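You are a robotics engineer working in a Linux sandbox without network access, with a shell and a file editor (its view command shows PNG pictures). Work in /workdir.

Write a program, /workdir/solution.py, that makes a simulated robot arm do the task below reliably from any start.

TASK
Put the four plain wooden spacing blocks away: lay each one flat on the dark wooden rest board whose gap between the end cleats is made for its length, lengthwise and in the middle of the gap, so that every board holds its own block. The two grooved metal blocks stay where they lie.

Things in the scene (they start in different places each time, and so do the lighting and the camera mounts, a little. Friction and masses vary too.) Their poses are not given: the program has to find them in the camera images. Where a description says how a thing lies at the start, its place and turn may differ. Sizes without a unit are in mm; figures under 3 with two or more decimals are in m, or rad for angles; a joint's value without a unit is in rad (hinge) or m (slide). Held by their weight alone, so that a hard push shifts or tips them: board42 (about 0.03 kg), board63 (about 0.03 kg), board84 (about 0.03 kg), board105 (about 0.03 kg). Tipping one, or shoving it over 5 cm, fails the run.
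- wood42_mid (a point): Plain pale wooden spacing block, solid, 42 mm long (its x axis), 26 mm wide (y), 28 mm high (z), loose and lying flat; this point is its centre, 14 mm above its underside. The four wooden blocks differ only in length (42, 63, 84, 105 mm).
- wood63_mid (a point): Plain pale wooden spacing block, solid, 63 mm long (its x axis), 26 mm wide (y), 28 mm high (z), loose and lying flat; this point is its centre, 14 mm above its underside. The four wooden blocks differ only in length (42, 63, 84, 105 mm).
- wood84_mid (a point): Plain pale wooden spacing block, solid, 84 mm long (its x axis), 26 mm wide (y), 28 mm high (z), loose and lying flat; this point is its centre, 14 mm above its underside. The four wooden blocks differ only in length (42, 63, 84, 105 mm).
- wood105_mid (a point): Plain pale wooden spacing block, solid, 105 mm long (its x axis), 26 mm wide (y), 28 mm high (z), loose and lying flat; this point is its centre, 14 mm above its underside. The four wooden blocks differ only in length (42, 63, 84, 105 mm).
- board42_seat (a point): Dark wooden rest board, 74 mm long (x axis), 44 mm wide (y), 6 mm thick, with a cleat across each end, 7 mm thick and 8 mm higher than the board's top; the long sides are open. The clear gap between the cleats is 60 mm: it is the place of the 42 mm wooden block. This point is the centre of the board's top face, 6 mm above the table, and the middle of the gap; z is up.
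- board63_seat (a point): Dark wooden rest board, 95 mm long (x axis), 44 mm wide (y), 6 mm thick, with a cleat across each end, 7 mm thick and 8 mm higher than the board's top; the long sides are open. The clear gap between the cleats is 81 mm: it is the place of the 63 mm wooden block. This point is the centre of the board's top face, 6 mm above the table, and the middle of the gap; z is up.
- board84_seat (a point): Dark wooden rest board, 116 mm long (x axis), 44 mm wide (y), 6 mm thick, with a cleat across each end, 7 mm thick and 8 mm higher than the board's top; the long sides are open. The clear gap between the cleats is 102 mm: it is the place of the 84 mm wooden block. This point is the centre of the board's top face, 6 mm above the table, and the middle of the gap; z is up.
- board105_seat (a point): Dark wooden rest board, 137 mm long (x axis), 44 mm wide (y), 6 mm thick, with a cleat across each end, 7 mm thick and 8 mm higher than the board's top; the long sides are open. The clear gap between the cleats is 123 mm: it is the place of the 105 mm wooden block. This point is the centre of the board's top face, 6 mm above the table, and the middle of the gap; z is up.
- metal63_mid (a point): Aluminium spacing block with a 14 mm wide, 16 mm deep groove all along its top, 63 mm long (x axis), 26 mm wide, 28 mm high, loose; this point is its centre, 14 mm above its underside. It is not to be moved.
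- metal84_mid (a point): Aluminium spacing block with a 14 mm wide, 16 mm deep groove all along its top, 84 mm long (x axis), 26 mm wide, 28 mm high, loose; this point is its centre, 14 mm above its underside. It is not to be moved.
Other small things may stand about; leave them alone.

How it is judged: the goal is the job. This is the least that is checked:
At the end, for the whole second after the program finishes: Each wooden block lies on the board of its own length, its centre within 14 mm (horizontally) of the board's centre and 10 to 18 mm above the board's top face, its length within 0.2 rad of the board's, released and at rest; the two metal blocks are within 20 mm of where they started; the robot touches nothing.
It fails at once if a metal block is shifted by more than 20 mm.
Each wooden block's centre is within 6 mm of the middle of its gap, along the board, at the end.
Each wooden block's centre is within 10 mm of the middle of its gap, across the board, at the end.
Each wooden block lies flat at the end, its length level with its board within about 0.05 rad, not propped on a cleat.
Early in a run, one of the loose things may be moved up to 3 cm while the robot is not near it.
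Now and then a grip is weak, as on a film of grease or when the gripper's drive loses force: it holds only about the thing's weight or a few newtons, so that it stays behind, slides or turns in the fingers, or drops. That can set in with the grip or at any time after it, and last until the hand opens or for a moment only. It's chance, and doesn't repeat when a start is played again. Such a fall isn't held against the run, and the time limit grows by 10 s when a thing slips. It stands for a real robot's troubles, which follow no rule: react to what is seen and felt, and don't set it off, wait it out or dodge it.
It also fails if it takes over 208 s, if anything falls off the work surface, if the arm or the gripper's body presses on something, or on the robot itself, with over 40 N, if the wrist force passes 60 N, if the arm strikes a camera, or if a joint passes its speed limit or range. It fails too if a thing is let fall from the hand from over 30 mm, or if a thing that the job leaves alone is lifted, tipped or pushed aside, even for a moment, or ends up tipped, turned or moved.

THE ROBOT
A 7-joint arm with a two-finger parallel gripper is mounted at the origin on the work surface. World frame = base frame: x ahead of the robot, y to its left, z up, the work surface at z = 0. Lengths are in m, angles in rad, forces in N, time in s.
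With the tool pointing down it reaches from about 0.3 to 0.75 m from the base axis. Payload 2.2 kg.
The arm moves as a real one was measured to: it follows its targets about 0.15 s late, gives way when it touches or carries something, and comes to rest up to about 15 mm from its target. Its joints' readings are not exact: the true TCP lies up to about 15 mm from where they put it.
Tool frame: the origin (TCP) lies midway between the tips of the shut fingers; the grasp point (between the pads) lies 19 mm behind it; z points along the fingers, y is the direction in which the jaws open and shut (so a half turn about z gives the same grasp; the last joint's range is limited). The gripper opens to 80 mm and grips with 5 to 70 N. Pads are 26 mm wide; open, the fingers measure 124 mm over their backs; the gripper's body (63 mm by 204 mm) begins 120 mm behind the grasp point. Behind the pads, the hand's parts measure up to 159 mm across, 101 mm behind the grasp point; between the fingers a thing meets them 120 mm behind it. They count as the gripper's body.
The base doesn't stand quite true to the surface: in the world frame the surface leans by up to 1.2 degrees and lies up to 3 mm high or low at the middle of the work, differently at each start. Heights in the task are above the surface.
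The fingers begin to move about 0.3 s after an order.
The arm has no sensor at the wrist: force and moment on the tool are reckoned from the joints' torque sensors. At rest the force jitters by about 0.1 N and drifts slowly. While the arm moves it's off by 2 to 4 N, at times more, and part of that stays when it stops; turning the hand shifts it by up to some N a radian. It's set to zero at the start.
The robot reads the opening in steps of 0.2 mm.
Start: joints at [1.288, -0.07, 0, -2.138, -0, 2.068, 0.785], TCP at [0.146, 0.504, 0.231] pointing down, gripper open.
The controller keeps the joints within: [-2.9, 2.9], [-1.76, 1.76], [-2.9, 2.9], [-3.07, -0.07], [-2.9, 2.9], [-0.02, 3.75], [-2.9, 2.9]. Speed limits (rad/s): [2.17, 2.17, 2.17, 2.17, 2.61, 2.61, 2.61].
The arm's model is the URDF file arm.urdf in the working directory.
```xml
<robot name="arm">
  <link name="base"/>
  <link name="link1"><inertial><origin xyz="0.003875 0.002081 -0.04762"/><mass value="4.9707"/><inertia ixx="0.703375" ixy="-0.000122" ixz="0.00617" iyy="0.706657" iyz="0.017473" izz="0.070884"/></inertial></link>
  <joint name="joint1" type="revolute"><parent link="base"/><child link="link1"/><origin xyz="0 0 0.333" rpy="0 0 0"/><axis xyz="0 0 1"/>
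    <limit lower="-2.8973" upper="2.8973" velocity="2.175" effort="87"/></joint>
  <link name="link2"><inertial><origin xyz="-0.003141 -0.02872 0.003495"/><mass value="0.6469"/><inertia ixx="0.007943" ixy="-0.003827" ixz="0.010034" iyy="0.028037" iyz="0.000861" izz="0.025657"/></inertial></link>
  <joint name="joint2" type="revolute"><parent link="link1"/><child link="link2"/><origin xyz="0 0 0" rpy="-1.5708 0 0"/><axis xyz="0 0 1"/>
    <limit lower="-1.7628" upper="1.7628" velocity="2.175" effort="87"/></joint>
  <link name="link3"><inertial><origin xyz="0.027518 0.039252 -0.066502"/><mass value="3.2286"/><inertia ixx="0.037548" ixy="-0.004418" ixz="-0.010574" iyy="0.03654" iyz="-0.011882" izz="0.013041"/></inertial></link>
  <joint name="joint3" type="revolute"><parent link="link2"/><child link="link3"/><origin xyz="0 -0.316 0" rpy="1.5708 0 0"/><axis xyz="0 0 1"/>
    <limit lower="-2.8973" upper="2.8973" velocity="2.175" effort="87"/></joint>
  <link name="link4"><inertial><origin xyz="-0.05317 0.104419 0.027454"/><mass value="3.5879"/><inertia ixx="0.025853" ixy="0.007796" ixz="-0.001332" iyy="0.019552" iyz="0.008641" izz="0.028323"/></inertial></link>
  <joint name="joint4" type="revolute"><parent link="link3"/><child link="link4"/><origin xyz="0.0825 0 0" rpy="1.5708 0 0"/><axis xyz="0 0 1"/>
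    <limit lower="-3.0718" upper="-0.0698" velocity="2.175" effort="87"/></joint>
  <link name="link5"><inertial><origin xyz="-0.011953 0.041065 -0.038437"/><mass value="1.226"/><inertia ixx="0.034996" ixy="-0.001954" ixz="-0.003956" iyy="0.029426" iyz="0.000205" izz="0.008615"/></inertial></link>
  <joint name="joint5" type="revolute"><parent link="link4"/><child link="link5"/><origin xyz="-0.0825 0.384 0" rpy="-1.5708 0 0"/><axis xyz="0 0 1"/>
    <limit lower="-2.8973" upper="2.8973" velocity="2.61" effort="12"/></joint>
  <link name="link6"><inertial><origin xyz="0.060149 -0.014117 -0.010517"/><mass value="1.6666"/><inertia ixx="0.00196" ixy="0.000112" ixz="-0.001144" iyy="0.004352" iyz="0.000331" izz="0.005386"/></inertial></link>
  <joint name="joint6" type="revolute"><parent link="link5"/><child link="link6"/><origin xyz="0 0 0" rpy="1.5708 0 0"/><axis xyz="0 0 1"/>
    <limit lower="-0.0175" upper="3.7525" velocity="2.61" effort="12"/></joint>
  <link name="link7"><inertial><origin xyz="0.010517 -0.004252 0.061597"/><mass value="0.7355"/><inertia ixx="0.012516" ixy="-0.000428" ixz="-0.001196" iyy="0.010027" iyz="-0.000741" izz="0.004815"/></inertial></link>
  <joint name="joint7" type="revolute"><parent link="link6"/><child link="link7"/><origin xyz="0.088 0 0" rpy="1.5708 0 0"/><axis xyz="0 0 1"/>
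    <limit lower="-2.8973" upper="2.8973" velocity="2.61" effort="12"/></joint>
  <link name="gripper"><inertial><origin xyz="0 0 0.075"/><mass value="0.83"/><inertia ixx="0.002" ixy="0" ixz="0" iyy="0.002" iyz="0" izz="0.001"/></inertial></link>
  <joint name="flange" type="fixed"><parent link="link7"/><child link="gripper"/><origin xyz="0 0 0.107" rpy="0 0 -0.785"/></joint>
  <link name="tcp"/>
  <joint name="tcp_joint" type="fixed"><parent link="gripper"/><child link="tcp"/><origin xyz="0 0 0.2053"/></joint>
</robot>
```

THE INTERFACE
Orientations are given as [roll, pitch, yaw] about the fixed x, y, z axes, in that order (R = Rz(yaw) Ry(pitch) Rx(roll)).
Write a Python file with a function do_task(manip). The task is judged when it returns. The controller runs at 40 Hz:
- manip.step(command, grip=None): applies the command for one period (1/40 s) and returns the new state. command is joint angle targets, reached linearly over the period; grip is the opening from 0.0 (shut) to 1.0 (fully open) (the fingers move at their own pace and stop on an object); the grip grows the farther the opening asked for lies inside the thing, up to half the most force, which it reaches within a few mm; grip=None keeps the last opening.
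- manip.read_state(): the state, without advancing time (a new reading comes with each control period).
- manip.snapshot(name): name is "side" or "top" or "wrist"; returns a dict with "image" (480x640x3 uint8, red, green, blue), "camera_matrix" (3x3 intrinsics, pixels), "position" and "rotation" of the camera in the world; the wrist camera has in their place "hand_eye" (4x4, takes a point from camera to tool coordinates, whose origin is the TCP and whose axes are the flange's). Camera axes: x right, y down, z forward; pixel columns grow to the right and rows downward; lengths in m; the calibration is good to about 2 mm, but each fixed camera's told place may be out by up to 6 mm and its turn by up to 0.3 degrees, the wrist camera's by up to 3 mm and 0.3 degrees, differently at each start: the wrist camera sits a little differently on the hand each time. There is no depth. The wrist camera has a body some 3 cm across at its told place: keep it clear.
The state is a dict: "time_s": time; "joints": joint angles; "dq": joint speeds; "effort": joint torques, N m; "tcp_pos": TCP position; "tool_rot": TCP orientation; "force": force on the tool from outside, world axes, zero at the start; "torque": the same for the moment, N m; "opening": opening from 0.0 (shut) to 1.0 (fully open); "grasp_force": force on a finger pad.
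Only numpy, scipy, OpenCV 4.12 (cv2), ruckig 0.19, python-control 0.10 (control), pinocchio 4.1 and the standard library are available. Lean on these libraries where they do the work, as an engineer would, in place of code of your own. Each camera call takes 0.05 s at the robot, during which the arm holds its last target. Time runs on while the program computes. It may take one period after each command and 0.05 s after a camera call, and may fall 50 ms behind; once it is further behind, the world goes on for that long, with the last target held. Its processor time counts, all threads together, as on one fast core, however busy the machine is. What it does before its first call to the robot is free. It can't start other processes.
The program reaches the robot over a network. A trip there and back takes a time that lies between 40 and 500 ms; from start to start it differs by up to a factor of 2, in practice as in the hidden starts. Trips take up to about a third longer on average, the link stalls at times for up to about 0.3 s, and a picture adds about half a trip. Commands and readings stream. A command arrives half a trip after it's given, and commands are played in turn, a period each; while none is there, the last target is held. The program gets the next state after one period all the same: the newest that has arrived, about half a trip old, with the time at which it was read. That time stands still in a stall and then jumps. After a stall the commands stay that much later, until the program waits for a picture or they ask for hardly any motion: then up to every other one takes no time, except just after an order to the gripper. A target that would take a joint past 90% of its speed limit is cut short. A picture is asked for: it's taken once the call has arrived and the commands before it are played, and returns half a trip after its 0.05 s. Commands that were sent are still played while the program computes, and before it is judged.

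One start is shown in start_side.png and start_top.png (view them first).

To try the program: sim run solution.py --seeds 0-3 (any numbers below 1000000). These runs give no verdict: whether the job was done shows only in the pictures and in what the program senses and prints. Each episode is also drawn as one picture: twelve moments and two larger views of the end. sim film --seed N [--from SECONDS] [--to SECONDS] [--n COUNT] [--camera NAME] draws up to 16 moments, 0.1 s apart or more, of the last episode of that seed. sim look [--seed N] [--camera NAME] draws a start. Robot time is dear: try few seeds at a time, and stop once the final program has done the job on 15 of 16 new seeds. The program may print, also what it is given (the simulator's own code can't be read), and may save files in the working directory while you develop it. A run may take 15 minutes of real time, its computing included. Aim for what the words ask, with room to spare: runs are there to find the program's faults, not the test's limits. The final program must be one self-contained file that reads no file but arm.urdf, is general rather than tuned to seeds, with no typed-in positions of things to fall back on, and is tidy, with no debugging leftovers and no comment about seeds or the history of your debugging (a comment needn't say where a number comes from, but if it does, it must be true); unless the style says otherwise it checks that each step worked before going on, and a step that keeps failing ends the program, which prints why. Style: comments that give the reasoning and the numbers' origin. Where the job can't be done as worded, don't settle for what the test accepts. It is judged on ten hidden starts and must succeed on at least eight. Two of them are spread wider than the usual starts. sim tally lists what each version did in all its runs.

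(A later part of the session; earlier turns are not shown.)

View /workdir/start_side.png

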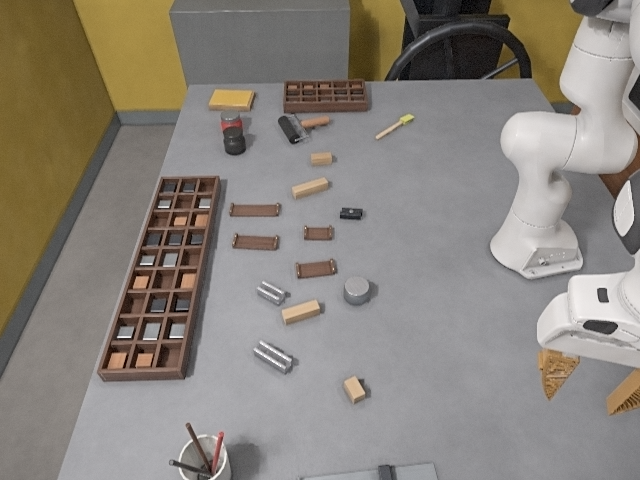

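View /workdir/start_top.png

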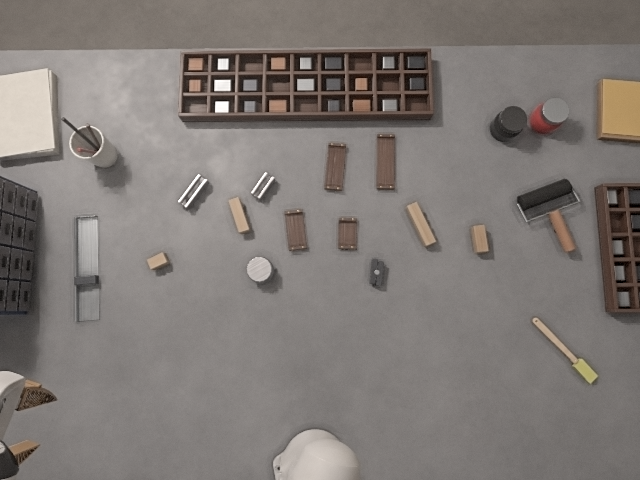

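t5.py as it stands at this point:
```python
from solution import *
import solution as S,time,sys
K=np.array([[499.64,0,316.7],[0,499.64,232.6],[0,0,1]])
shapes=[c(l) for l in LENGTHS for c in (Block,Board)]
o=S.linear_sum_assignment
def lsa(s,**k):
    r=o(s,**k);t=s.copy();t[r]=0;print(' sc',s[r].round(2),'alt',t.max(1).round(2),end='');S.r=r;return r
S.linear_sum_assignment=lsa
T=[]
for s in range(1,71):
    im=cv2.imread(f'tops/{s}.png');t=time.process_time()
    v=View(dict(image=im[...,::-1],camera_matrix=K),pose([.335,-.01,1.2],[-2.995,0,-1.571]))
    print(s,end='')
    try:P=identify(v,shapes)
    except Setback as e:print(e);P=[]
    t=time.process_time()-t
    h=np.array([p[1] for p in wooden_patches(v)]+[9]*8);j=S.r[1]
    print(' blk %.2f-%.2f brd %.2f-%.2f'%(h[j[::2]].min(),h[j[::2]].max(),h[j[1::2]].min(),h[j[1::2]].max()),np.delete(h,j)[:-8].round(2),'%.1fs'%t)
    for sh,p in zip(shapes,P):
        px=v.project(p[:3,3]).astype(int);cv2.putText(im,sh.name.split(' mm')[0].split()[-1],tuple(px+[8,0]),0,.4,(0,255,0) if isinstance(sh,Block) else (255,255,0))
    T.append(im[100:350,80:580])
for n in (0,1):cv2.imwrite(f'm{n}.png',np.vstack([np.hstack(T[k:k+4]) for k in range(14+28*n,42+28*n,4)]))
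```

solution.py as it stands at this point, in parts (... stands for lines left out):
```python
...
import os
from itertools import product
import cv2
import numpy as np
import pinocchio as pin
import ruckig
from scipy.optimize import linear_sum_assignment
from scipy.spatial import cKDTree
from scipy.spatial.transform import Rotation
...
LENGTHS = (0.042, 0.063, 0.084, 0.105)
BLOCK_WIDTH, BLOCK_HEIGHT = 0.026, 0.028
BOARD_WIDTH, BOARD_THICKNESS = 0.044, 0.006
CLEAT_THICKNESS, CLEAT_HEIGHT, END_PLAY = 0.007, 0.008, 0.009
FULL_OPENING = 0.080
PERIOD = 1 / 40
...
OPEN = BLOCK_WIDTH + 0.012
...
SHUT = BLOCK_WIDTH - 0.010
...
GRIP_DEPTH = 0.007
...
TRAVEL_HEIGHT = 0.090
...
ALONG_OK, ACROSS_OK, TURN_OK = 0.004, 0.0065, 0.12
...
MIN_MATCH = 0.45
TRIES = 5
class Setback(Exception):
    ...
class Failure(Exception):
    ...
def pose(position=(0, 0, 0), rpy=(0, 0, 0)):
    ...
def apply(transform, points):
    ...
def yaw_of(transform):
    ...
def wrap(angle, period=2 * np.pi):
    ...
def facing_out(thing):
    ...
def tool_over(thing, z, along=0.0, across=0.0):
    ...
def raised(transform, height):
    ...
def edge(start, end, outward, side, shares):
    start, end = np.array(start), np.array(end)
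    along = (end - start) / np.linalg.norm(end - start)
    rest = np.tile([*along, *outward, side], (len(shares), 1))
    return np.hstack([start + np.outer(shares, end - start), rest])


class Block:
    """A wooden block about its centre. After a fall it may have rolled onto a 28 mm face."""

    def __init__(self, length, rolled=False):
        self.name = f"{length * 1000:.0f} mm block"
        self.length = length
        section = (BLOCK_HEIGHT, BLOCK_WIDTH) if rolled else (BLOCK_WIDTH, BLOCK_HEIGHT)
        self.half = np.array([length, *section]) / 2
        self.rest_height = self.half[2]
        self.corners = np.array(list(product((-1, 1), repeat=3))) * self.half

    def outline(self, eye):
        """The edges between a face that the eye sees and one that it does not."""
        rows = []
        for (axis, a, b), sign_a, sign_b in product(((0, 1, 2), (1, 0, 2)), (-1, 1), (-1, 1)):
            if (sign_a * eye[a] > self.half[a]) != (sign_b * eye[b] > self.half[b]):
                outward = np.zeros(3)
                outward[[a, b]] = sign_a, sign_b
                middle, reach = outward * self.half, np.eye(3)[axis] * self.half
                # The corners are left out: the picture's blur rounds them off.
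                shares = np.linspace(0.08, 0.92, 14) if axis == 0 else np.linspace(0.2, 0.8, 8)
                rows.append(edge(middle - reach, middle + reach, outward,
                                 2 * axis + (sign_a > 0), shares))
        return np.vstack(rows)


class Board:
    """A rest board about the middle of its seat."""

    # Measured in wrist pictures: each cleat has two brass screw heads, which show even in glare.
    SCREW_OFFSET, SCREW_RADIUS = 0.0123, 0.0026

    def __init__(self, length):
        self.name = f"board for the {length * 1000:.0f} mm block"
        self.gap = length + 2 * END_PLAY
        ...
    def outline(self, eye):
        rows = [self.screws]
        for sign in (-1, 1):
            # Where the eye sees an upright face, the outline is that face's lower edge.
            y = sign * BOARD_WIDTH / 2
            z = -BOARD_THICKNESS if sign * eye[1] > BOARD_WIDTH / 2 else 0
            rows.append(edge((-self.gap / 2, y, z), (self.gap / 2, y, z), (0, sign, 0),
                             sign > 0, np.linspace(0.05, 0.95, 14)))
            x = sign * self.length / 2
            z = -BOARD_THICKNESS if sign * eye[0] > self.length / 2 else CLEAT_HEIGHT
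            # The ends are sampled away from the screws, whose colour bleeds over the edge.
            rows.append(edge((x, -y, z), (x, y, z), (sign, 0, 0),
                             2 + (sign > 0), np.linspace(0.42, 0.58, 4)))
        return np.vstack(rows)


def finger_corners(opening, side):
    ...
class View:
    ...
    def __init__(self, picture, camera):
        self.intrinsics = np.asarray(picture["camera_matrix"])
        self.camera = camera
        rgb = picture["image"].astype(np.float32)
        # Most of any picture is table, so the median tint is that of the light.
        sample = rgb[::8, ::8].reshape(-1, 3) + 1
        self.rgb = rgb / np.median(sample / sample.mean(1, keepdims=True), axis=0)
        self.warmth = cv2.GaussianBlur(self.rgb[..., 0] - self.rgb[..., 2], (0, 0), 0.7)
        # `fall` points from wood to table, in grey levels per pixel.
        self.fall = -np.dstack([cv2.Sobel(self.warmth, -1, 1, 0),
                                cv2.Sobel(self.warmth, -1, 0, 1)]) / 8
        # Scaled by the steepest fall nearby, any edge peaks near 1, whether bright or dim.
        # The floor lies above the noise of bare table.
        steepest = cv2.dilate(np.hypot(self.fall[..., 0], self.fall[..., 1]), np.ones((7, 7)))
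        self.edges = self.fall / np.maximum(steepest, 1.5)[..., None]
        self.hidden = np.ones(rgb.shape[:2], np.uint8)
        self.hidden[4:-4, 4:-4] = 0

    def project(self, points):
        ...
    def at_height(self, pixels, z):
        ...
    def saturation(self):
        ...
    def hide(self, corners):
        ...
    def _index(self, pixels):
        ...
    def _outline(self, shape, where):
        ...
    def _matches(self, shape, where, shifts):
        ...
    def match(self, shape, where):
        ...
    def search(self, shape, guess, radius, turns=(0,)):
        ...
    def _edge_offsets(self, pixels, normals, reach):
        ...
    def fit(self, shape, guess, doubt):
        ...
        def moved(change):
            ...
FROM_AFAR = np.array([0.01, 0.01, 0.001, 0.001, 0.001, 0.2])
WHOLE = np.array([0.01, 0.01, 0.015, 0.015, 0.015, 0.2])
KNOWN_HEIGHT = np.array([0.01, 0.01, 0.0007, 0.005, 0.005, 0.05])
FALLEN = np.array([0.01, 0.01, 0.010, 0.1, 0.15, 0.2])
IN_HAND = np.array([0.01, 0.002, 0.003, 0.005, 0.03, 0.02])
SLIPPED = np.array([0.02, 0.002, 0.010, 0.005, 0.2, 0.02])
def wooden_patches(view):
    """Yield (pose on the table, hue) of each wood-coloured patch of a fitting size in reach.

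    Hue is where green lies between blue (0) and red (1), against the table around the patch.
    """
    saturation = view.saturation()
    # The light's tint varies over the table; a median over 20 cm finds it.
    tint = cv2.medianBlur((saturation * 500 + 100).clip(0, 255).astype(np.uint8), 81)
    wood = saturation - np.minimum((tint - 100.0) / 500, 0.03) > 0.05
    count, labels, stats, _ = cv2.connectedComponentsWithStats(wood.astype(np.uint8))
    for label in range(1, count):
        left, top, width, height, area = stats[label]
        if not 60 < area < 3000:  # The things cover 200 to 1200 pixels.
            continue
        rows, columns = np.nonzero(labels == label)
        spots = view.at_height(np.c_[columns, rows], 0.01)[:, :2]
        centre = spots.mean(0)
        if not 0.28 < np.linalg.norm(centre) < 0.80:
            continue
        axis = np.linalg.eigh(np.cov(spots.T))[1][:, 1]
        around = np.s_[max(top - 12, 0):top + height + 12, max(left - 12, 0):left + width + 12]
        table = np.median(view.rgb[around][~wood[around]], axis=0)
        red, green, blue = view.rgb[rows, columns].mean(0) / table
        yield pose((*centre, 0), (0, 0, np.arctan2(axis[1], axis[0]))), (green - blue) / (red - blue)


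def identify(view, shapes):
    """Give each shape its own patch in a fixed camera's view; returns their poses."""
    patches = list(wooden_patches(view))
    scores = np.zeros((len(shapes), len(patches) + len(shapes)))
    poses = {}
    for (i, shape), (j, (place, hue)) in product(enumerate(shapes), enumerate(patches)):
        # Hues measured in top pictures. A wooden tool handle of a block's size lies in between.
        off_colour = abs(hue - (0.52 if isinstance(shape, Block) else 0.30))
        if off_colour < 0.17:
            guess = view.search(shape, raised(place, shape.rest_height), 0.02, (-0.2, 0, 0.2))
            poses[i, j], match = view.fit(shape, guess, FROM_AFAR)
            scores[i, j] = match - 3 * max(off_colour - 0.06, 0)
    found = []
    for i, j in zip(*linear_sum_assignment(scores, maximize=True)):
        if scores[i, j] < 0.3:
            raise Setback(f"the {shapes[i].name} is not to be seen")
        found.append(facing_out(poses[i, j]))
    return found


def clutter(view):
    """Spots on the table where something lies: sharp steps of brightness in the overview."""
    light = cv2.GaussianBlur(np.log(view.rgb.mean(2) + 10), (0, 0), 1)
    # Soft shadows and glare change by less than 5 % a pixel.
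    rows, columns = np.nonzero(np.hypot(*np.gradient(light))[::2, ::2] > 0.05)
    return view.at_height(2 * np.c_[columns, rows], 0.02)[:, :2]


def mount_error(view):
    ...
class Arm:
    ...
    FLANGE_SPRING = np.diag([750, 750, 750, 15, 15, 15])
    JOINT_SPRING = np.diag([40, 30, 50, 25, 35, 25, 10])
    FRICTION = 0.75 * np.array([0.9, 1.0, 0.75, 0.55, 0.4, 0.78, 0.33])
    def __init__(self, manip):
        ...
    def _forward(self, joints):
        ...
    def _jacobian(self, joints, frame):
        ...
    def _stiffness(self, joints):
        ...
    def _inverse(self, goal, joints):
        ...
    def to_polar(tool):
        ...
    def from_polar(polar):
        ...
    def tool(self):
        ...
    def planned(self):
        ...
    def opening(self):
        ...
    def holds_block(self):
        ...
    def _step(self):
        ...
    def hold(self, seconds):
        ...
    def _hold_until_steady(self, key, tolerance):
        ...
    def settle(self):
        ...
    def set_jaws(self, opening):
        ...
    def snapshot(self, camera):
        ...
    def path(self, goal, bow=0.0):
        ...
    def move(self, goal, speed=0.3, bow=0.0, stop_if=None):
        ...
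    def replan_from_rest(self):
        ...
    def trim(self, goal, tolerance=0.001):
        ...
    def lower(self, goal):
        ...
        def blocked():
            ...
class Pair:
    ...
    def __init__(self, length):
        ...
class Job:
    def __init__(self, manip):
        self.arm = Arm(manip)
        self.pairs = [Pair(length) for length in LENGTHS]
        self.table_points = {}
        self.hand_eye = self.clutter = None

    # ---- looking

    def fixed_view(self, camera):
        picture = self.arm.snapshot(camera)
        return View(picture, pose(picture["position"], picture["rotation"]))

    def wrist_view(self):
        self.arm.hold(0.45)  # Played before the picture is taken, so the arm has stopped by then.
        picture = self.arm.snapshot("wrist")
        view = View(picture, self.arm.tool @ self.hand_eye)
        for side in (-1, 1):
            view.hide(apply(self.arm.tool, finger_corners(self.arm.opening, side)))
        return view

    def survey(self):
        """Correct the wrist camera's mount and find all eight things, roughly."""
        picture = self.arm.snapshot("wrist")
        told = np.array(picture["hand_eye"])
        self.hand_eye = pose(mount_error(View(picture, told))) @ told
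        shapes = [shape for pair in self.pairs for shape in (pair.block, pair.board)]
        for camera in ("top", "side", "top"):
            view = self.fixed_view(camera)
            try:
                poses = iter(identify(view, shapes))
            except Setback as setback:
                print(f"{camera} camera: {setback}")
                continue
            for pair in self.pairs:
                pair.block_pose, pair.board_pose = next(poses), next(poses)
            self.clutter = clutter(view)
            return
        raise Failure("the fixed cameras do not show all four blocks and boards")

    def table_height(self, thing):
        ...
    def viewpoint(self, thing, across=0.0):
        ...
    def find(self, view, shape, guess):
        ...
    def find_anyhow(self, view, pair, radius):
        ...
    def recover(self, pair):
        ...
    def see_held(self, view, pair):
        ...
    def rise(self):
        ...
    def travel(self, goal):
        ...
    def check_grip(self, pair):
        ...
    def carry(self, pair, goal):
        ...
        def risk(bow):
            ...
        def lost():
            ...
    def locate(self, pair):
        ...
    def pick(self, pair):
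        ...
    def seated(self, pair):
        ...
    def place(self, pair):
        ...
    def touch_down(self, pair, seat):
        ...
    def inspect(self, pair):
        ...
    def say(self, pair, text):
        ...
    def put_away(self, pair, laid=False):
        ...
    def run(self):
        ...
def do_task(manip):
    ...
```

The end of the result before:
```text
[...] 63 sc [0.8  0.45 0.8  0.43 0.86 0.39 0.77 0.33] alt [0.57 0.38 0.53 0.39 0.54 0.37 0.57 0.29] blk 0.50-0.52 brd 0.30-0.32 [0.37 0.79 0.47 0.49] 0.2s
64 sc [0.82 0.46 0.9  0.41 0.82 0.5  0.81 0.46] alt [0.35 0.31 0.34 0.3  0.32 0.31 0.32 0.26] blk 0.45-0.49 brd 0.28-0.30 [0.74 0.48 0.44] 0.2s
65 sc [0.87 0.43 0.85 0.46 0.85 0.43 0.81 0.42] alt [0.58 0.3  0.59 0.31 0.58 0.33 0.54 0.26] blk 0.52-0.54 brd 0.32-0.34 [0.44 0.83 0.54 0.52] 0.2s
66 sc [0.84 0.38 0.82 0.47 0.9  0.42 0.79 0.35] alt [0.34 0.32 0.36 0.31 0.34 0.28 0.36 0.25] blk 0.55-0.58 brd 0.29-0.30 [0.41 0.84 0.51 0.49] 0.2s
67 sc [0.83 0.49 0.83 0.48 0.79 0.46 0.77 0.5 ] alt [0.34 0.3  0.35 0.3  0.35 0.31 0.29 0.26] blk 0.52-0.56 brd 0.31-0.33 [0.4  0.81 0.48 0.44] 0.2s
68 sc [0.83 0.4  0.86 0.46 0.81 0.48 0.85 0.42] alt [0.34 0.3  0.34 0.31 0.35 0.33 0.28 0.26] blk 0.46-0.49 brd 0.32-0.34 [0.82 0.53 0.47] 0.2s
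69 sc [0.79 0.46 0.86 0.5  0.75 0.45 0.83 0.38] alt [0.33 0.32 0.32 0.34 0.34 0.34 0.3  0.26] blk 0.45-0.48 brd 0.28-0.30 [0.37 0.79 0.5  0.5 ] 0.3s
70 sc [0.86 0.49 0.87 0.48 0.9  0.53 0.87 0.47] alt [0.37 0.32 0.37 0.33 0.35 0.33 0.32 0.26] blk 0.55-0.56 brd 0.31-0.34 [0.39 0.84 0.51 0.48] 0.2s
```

```bash
cd /workdir; python3 - <<'E'
s=open('solution.py').read()
def rep(a,b):
    global s
    assert s.count(a)==1,a
    s=s.replace(a,b)
rep('''        rows = [self.screws]
''','''        # From afar the screws blur into the cleat. From near they count as edges of their own,
        # and the cleat is sampled between them, as their colour bleeds over its edge.
        near = np.linalg.norm(eye) < 0.5
        rows = [self.screws] if near else []
        end_shares = np.linspace(0.42, 0.58, 4) if near else np.linspace(0.2, 0.8, 8)
''')
rep('''            # The ends are sampled away from the screws, whose colour bleeds over the edge.
            rows.append(edge((x, -y, z), (x, y, z), (sign, 0, 0),
                             2 + (sign > 0), np.linspace(0.42, 0.58, 4)))
''','''            rows.append(edge((x, -y, z), (x, y, z), (sign, 0, 0), 2 + (sign > 0), end_shares))
''')
rep('''        if not 0.28 < np.linalg.norm(centre) < 0.80:
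''','''        if not 0.28 < np.linalg.norm(centre) < 0.80 or view.hidden[rows, columns].any():
''')
a=s.index('def identify');b=s.index('def clutter')
s=s[:a]+'''def identify(view, patches, shapes):
    """Give each of the shapes, all of one wood, its own patch; returns their poses."""
    patches = [(place, hue) for place, hue in patches if abs(hue - shapes[0].HUE) < 0.17]
    if len(patches) < len(shapes):
        raise Setback("too few things have the right colour")
    fits = [[view.fit(shape, view.search(shape, raised(place, shape.rest_height), 0.025,
                                         (-0.2, 0, 0.2, np.pi / 2)), FROM_AFAR)
             for place, _ in patches] for shape in shapes]
    matches = np.array([[match for _, match in row] for row in fits])
    # A reddish tool handle has about a block's size. The light shifts all hues by up to 0.1, but
    # things of one wood agree to 0.03: so choose by shape, then again with the hue of the chosen.
    hues = np.array([hue for _, hue in patches])
    typical = np.median(hues[linear_sum_assignment(matches, maximize=True)[1]])
    scores = matches - np.clip(5 * (np.abs(hues - typical) - 0.03), 0, 0.25)
    found = []
    for i, j in zip(*linear_sum_assignment(scores, maximize=True)):
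        if matches[i, j] < 0.4:
            raise Setback(f"the {shapes[i].name} is not to be seen")
        found.append(facing_out(fits[i][j][0]))
    return found


'''+s[b:]
rep('''rolled onto a 28 mm face."""
''','''rolled onto a 28 mm face."""

    HUE = 0.52  # Measured in top pictures; see wooden_patches.
''')
rep('''    # Measured in wrist pictures: each cleat''','''    HUE = 0.30
    # Measured in wrist pictures: each cleat''')
a=s.index('        shapes = [shape for pair');b=s.index('            self.clutter = clutter(view)')
s=s[:a]+'''        for camera in ("top", "side", "top"):
            view = self.fixed_view(camera)
            patches = list(wooden_patches(view))
            try:
                blocks = identify(view, patches, [pair.block for pair in self.pairs])
                boards = identify(view, patches, [pair.board for pair in self.pairs])
            except Setback as setback:
                print(f"{camera} camera: {setback}")
                continue
            for pair, block, board in zip(self.pairs, blocks, boards):
                pair.block_pose, pair.board_pose = block, board
'''+s[b:]
a=s.index('    def fixed_view');b=s.index('    def survey')
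s=s[:a]+'''    def without_fingers(self, view):
        """Mask the fingers, which have much the colour of wood."""
        for side in (-1, 1):
            view.hide(apply(self.arm.tool, finger_corners(self.arm.opening, side)))
        return view

    def fixed_view(self, camera):
        picture = self.arm.snapshot(camera)
        return self.without_fingers(View(picture, pose(picture["position"], picture["rotation"])))

    def wrist_view(self):
        self.arm.hold(0.45)  # Played before the picture is taken, so the arm has stopped by then.
        picture = self.arm.snapshot("wrist")
        return self.without_fingers(View(picture, self.arm.tool @ self.hand_eye))

'''+s[b:]
open('solution.py','w').write(s)
E
cat > t5.py <<'E'
from solution import *
import solution as S,time,sys,pickle,glob
K=np.array([[499.64,0,316.7],[0,499.64,232.6],[0,0,1]])
o=S.linear_sum_assignment
def lsa(s,**k):
    r=o(s,**k);t=s.copy();t[r]=0;S.r='min %.2f margin %.2f'%(s[r].min(),(s[r]-t.max(1)).min());return r
S.linear_sum_assignment=lsa
def go(v):
    pt=list(wooden_patches(v));R=[]
    for c in (Block,Board):
        try:R+=identify(v,pt,[c(l) for l in LENGTHS]);print(' |',S.r,end='')
        except Setback as e:print(e,end='')
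    return np.array([p[:2,3]*1000 for p in R]).round().ravel()
for s in range(1,71):
    v=View(dict(image=cv2.imread(f'tops/{s}.png')[...,::-1],camera_matrix=K),pose([.335,-.01,1.2],[-2.995,0,-1.571]))
    v.hidden[330:,:80]=1
    print('  ',s,end='');go(v)
    if s%2==0:print()
for f in glob.glob('d/start*'):
    for n in ('top','side'):
        p=pickle.load(open(f,'rb'))[n];print(go(View(p,pose(p['position'],p['rotation']))))
E
python3 t5.py
cat > dbg.py <<'E'
import sys,pickle,traceback
sys.path.insert(0,'/workdir')
import numpy as np, solution as S
views=[];log=[]
class Rec:
    def __init__(s,m):s.m=m
    def read_state(s):return s.m.read_state()
    def step(s,q,g=None):
        st=s.m.step(q,g);log.append((q,g,st));return st
    def snapshot(s,n):
        p=s.m.snapshot(n);views.append(dict(name=n,pic=p,state=s.m.read_state(),fits=[]));return p
of=S.View.fit
def fit(v,shape,guess,doubt):
    r=of(v,shape,guess,doubt);views[-1]['cam']=v.camera;views[-1]['hidden']=v.hidden
    views[-1]['fits'].append((shape,guess,doubt,*r));return r
S.View.fit=fit
ev=[]
def spy(name):
    o=getattr(S.Arm,name)
    def f(a,*x,**k):
        t=a.state['time_s'];r=o(a,*x,**k)
        g=x[0] if x and np.ndim(x[0])==2 else a.planned
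        e=np.linalg.inv(g)@a.tool
        ev.append((a.state['time_s'],'%-8s %.1fs err %s rot %s Fz %.1f open %.1f gf %.0f %s'%(name,a.state['time_s']-t,(e[:3,3]*[1e3,1e3,-1e3]).round(1),(S.pin.log3(e[:3,:3])*1e3).round(),a.state['force'][2],a.opening*1e3,a.state['grasp_force'],r)));return r
    setattr(S.Arm,name,f)
for n in('trim','lower','settle','set_jaws'):spy(n)
def do_task(m):
    try:S.do_task(Rec(m))
    finally:
        k=int(views[0]['pic']['image'].sum())%100000;print('rec',k)
        pickle.dump((views,log,ev),open(f'd/r{k}.pkl','wb'))
E
cat > show.py <<'E'
import sys,pickle
from solution import *
views,log,ev=pickle.load(open(f'd/r{sys.argv[1]}.pkl','rb'))
t0,t1=(map(float,sys.argv[2:4])) if len(sys.argv)>2 else (0,999)
I=[];ev=list(ev)
for w in views:
    t=w['state']['time_s']
    if w['name']!='wrist' or not w['fits'] or not t0<=t<=t1:continue
    v=View(w['pic'],w['cam']);im=w['pic']['image'][...,::-1].copy();best={}
    for f in w['fits']:
        if f[0].name not in best or f[4]>best[f[0].name][4]:best[f[0].name]=f
    for sh,g,d,T,m in best.values():
        _,px,_,_=v._outline(sh,T)
        for p in px.round().astype(int):
            if 0<=p[0]<640 and 0<=p[1]<480 and not w['hidden'][p[1],p[0]]:cv2.circle(im,tuple(p),1,(255,0,0) if isinstance(sh,Block) else (0,255,0),-1)
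        tool=pose(w['state']['tcp_pos'],w['state']['tool_rot']);e=np.linalg.inv(tool)@T
        ev.append((t,'  SEE %-12s n%d m%.2f world %s yaw %.3f tool %s tilt %.3f'%(type(sh).__name__+str(round(sh.length*1e3)),len(w['fits']),m,(T[:3,3]*1e3).round(1),yaw_of(T),(e[:3,3]*1e3).round(1),e[2,0])))
    im=im[:400,120:520].copy();cv2.putText(im,'%.1f'%t,(5,20),0,.6,(0,255,255));I.append(im)
for t,s in sorted(ev,key=lambda e:e[0]):
    if t0<=t<=t1:print('%6.1f'%t,s)
I+=[I[0]*0]*(-len(I)%5)
cv2.imwrite('m.png',np.vstack([np.hstack(I[k:k+5]) for k in range(0,len(I),5)]))
E
cat > t6.py <<'E'
from solution import *
import pickle,time
log,pics=pickle.load(open('d/p1.pkl','rb'))
H=pics[2]['hand_eye'];e=mount_error(View(pics[2],H));print(e);H=pose(e)@H
for sh,g,idx in[(Block(.105),pose([.418,-.107,.014],[0,0,1.4]),[6,7,8,9,10]),(Board(.105),pose([.454,.018,.006],[0,0,.1]),[6,7,8,9,10]),(Board(.063),pose([.598,.21,.006],[0,0,-.2]),[11]),(Board(.042),pose([.387,-.358,.006],[0,0,.2]),[13])]:
    for i in idx:
        s=pics[i]['s'];tool=pose(s['tcp_pos'],s['tool_rot']);t=time.process_time();v=View(pics[i],tool@H)
        for k in(-1,1):v.hide(apply(tool,finger_corners(s['opening']*.08,k)))
        T,m=v.fit(sh,v.search(sh,g,.055,(-.08,0,.08)),WHOLE);print(sh.name,i,(T[:3,3]*1e3).round(1),pin.rpy.matrixToRpy(T[:3,:3]).round(3),round(m,2),round(time.process_time()-t,2))
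        if isinstance(sh,Board):
            o=[]
            for c in sh.screws[:,:3].reshape(4,4,3).mean(1):
                p=v.project(apply(T,c)).round().astype(int)
                if p.min()<8:continue
                w=v.warmth[p[1]-7:p[1]+8,p[0]-7:p[0]+8];w=(w-.7*w.max()).clip(0);yy,xx=np.mgrid[-7:8,-7:8]
                p=p+np.array([(w*xx).sum(),(w*yy).sum()])/w.sum()
                o.append((apply(np.linalg.inv(T),v.at_height(p,apply(T,c)[2]))[0,:2]*1e3).round(1))
            print('    ',*o)
E
python3 t6.py
```

```text
   1 | min 0.79 margin 0.47 | min 0.60 margin 0.24   2 | min 0.78 margin 0.43 | min 0.56 margin 0.23
   3 | min 0.86 margin 0.51 | min 0.74 margin 0.35   4 | min 0.85 margin 0.50 | min 0.78 margin 0.23
   5 | min 0.71 margin 0.38 | min 0.86 margin 0.49   6 | min 0.79 margin 0.44 | min 0.68 margin 0.33
   7 | min 0.83 margin 0.48 | min 0.75 margin 0.32   8 | min 0.80 margin 0.44 | min 0.81 margin 0.44
   9 | min 0.67 margin 0.13 | min 0.74 margin 0.37   10 | min 0.83 margin 0.49 | min 0.69 margin 0.31
   11 | min 0.77 margin 0.44 | min 0.58 margin 0.23   12 | min 0.79 margin 0.41 | min 0.74 margin 0.39
   13 | min 0.75 margin 0.43 | min 0.78 margin 0.40   14 | min 0.63 margin 0.27 | min 0.49 margin 0.17
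   15 | min 0.80 margin 0.33 | min 0.66 margin 0.29   16 | min 0.79 margin 0.45 | min 0.83 margin 0.42
   17 | min 0.80 margin 0.47 | min 0.76 margin 0.40   18 | min 0.80 margin 0.45 | min 0.73 margin 0.39
   19 | min 0.84 margin 0.49 | min 0.78 margin 0.42   20 | min 0.83 margin 0.49 | min 0.49 margin 0.18
   21 | min 0.75 margin 0.42 | min 0.59 margin 0.19   22 | min 0.85 margin 0.50 | min 0.55 margin 0.20
   23 | min 0.80 margin 0.41 | min 0.62 margin 0.30   24 | min 0.83 margin 0.49 | min 0.73 margin 0.35
   25 | min 0.77 margin 0.42 | min 0.73 margin 0.28   26 | min 0.83 margin 0.50 | min 0.65 margin 0.31
   27 | min 0.75 margin 0.37 | min 0.77 margin 0.29   28 | min 0.82 margin 0.48 | min 0.70 margin 0.30
   29 | min 0.78 margin 0.44 | min 0.58 margin 0.22   30 | min 0.79 margin 0.45 | min 0.56 margin 0.23
   31 | min 0.76 margin 0.42 | min 0.72 margin 0.36   32 | min 0.59 margin 0.26 | min 0.54 margin 0.18
   33 | min 0.79 margin 0.45 | min 0.63 margin 0.27   34 | min 0.77 margin 0.39 | min 0.60 margin 0.24
   35 | min 0.80 margin 0.46 | min 0.67 margin 0.29   36 | min 0.81 margin 0.47 | min 0.70 margin 0.09
   37 | min 0.75 margin 0.25 | min 0.80 margin 0.46   38 | min 0.71 margin 0.37 | min 0.59 margin 0.19
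   39 | min 0.73 margin 0.37 | min 0.68 margin 0.35   40 | min 0.76 margin 0.41 | min 0.72 margin 0.36
   41 | min 0.73 margin 0.41 | min 0.48 margin 0.16   42 | min 0.78 margin 0.45 | min 0.69 margin 0.04
   43 | min 0.78 margin 0.45 | min 0.49 margin 0.16   44 | min 0.78 margin 0.30 | min 0.77 margin 0.38
   45 | min 0.77 margin 0.43 | min 0.71 margin 0.34   46 | min 0.84 margin 0.50 | min 0.72 margin 0.34
   47 | min 0.79 margin 0.45 | min 0.50 margin 0.16   48 | min 0.82 margin 0.49 | min 0.58 margin 0.25
   49 | min 0.83 margin 0.48 | min 0.80 margin 0.24   50 | min 0.82 margin 0.48 | min 0.52 margin 0.16
   51 | min 0.80 margin 0.16 | min 0.61 margin 0.25   52 | min 0.72 margin 0.38 | min 0.73 margin 0.37
   53 | min 0.81 margin 0.47 | min 0.46 margin 0.13   54 | min 0.79 margin 0.46 | min 0.76 margin 0.33
   55 | min 0.78 margin 0.44 | min 0.75 margin 0.41   56 | min 0.82 margin 0.48 | min 0.70 margin 0.35
   57 | min 0.82 margin 0.49 | min 0.68 margin 0.35   58 | min 0.76 margin 0.46 | min 0.60 margin 0.27
   59 | min 0.75 margin 0.40 | min 0.73 margin 0.27   60 | min 0.79 margin 0.43 | min 0.82 margin 0.47
   61 | min 0.80 margin 0.45 | min 0.75 margin 0.34   62 | min 0.81 margin 0.47 | min 0.86 margin 0.41
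   63 | min 0.77 margin 0.45 | min 0.44 margin 0.03   64 | min 0.82 margin 0.47 | min 0.70 margin 0.34
   65 | min 0.81 margin 0.50 | min 0.56 margin 0.24   66 | min 0.79 margin 0.46 | min 0.57 margin 0.19
   67 | min 0.77 margin 0.46 | min 0.72 margin 0.37   68 | min 0.81 margin 0.47 | min 0.68 margin 0.32
   69 | min 0.75 margin 0.38 | min 0.59 margin 0.26   70 | min 0.86 margin 0.52 | min 0.81 margin 0.46
 | min 0.69 margin 0.35 | min 0.66 margin 0.33[ 564. -194.  415. -389.  541.   19.  681.  146.  671. -229.  579. -398.
  709. -104.  383.  451.]
 | min 0.75 margin 0.35 | min 0.81 margin 0.45[ 567. -182.  421. -372.  543.   25.  681.  150.  673. -218.  583. -382.
  710.  -96.  385.  451.]
 | min 0.78 margin 0.46 | min 0.62 margin 0.26[ 607.  104.  547. -289.  670. -184.  417. -104.  380. -355.  603.  212.
  564.  408.  454.   22.]
 | min 0.79 margin 0.42 | min 0.78 margin 0.17[ 609.   97.  548. -297.  671. -190.  418. -112.  382. -369.  606.  205.
  568.  399.  457.   12.]
[0.00156647 0.00183152 0.        ]
105 mm block 6 [ 425.2 -122.9   14.3] [ 0.    -0.002  1.363] 0.94 0.03
105 mm block 7 [ 425.4 -117.6   16.8] [1.00e-03 2.00e-03 1.37e+00] 0.95 0.04
105 mm block 8 [ 429.3 -118.    17. ] [0.011 0.007 1.367] 0.94 0.03
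105 mm block 9 [ 426.2 -121.5   12.3] [-0.007 -0.008  1.362] 0.46 0.04
105 mm block 10 [ 429.6 -113.9   17.8] [ 0.000e+00 -1.000e-03  1.369e+00] 0.92 0.04
board for the 105 mm block 6 [461.6   4.    6.5] [-0.006  0.     0.132] 0.8 0.03
     [-65.2 -11.7] [-65.1  12.5] [ 65.  -11.6] [64.9 12.4]
board for the 105 mm block 7 [461.    7.9   6.5] [-0.008  0.001  0.137] 0.83 0.12
     [-65.4 -11.7] [-65.4  12.5] [ 65.2 -11.7] [65.1 12.3]
board for the 105 mm block 8 [465.7   8.3   7.6] [-0.     0.005  0.134] 0.82 0.14
     [-64.1 -13.1] [-65.6  12.2] [ 65.1 -11.9] [65.  12.3]
board for the 105 mm block 9 [465.3  10.    7.8] [0.001 0.005 0.136] 0.85 0.19
     [-64.7 -12.4] [-65.7  12.2] [ 64.9 -12. ] [64.9 12.3]
board for the 105 mm block 10 [465.5  12.6   9.2] [-0.001  0.001  0.136] 0.82 0.16
     [-65.6 -11.9] [-65.5  12.2] [ 65.2 -11.9] [65.  12.2]
board for the 63 mm block 11 [610.  200.1   1.6] [-0.003  0.008 -0.137] 0.74 0.13
     [-44.7 -11.6] [-44.5  12.5] [ 44.2 -12. ] [44.4 12.3]
board for the 42 mm block 13 [ 385.  -374.9    9.1] [-0.003  0.008  0.202] 0.75 0.14
     [-33.9 -10.7] [-33.6  12.5] [ 34.1 -11.8] [34.2 12.5]
```

```bash
cd /workdir; cat > ed.py <<'E'
s=open('solution.py').read()
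def rep(a,b):
    global s
    assert s.count(a)==1,(s.count(a),a)
    s=s.replace(a,b)
def between(a,b,t):
    global s
    i=s.index(a);j=s.index(b,i);s=s[:i]+t+s[j:]
def save():open('solution.py','w').write(s)
E
python3 - <<'E'
from ed import *
rep("np.maximum(steepest, 1.5)","np.maximum(steepest, 1.0)")
rep("- 0.03), 0, 0.25)","- 0.03), 0, 0.35)")
rep("0.0123, 0.0026","0.012, 0.0026")
save()
E
python3 t5.py | awk '{print}' | grep -oE "[0-9]+ \| min [0-9.]+ margin [-0-9.]+ \| min [0-9.]+ margin [-0-9.]+" | awk '$6<0.25||$11<0.22'; time sim run dbg.py --seeds 1
```

```text
9 | min 0.67 margin 0.13 | min 0.74 margin 0.36
14 | min 0.63 margin 0.25 | min 0.49 margin 0.17
15 | min 0.80 margin 0.19 | min 0.66 margin 0.22
20 | min 0.83 margin 0.49 | min 0.49 margin 0.17
21 | min 0.75 margin 0.42 | min 0.59 margin 0.15
22 | min 0.85 margin 0.40 | min 0.55 margin 0.20
27 | min 0.75 margin 0.21 | min 0.77 margin 0.23
29 | min 0.78 margin 0.44 | min 0.58 margin 0.20
30 | min 0.79 margin 0.45 | min 0.56 margin 0.21
32 | min 0.59 margin 0.24 | min 0.54 margin 0.16
34 | min 0.77 margin 0.33 | min 0.60 margin 0.19
36 | min 0.81 margin 0.47 | min 0.70 margin 0.09
37 | min 0.75 margin 0.20 | min 0.80 margin 0.45
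38 | min 0.71 margin 0.37 | min 0.59 margin 0.17
41 | min 0.73 margin 0.41 | min 0.48 margin 0.15
42 | min 0.78 margin 0.45 | min 0.69 margin 0.03
43 | min 0.78 margin 0.45 | min 0.49 margin 0.16
44 | min 0.78 margin 0.20 | min 0.77 margin 0.34
47 | min 0.79 margin 0.45 | min 0.50 margin 0.15
50 | min 0.82 margin 0.48 | min 0.52 margin 0.14
51 | min 0.80 margin 0.16 | min 0.61 margin 0.23
53 | min 0.81 margin 0.47 | min 0.46 margin 0.09
58 | min 0.76 margin 0.46 | min 0.60 margin 0.21
63 | min 0.77 margin 0.45 | min 0.44 margin 0.03
66 | min 0.79 margin 0.45 | min 0.57 margin 0.17
seed 1: ran (121.44 s, 0.91 s of it while the program computed)
  peaks (forces smoothed over 0.04 s; joint_speed as a share of its limit): {'wrist_N': 7.28, 'joint_speed': 0.46}
  printed:
     29.2 s  42 mm block: +1.0 mm along, -1.4 mm across, -0.001 rad, centre 13 mm over the seat
     54.8 s  63 mm block: +0.3 mm along, -0.9 mm across, +0.017 rad, centre 15 mm over the seat
     82.1 s  105 mm block: +0.5 mm along, -0.3 mm across, -0.007 rad, centre 14 mm over the seat
    109.5 s  84 mm block: +1.0 mm along, -0.8 mm across, -0.000 rad, centre 12 mm over the seat
    112.7 s  105 mm block: +0.4 mm along, -0.4 mm across, -0.008 rad, centre 14 mm over the seat
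    115.2 s  63 mm block: +0.2 mm along, -0.7 mm across, +0.014 rad, centre 15 mm over the seat
    119.1 s  42 mm block: +1.0 mm along, -1.5 mm across, +0.000 rad, centre 13 mm over the seat
    Done: each block was seen lying in the middle of its own board.
    rec 68343
seed 1 drawn, picture: /workdir/pics/film_4_1.png
1 run

real	1m17.633s
user	0m0.027s
sys	0m0.004s
```

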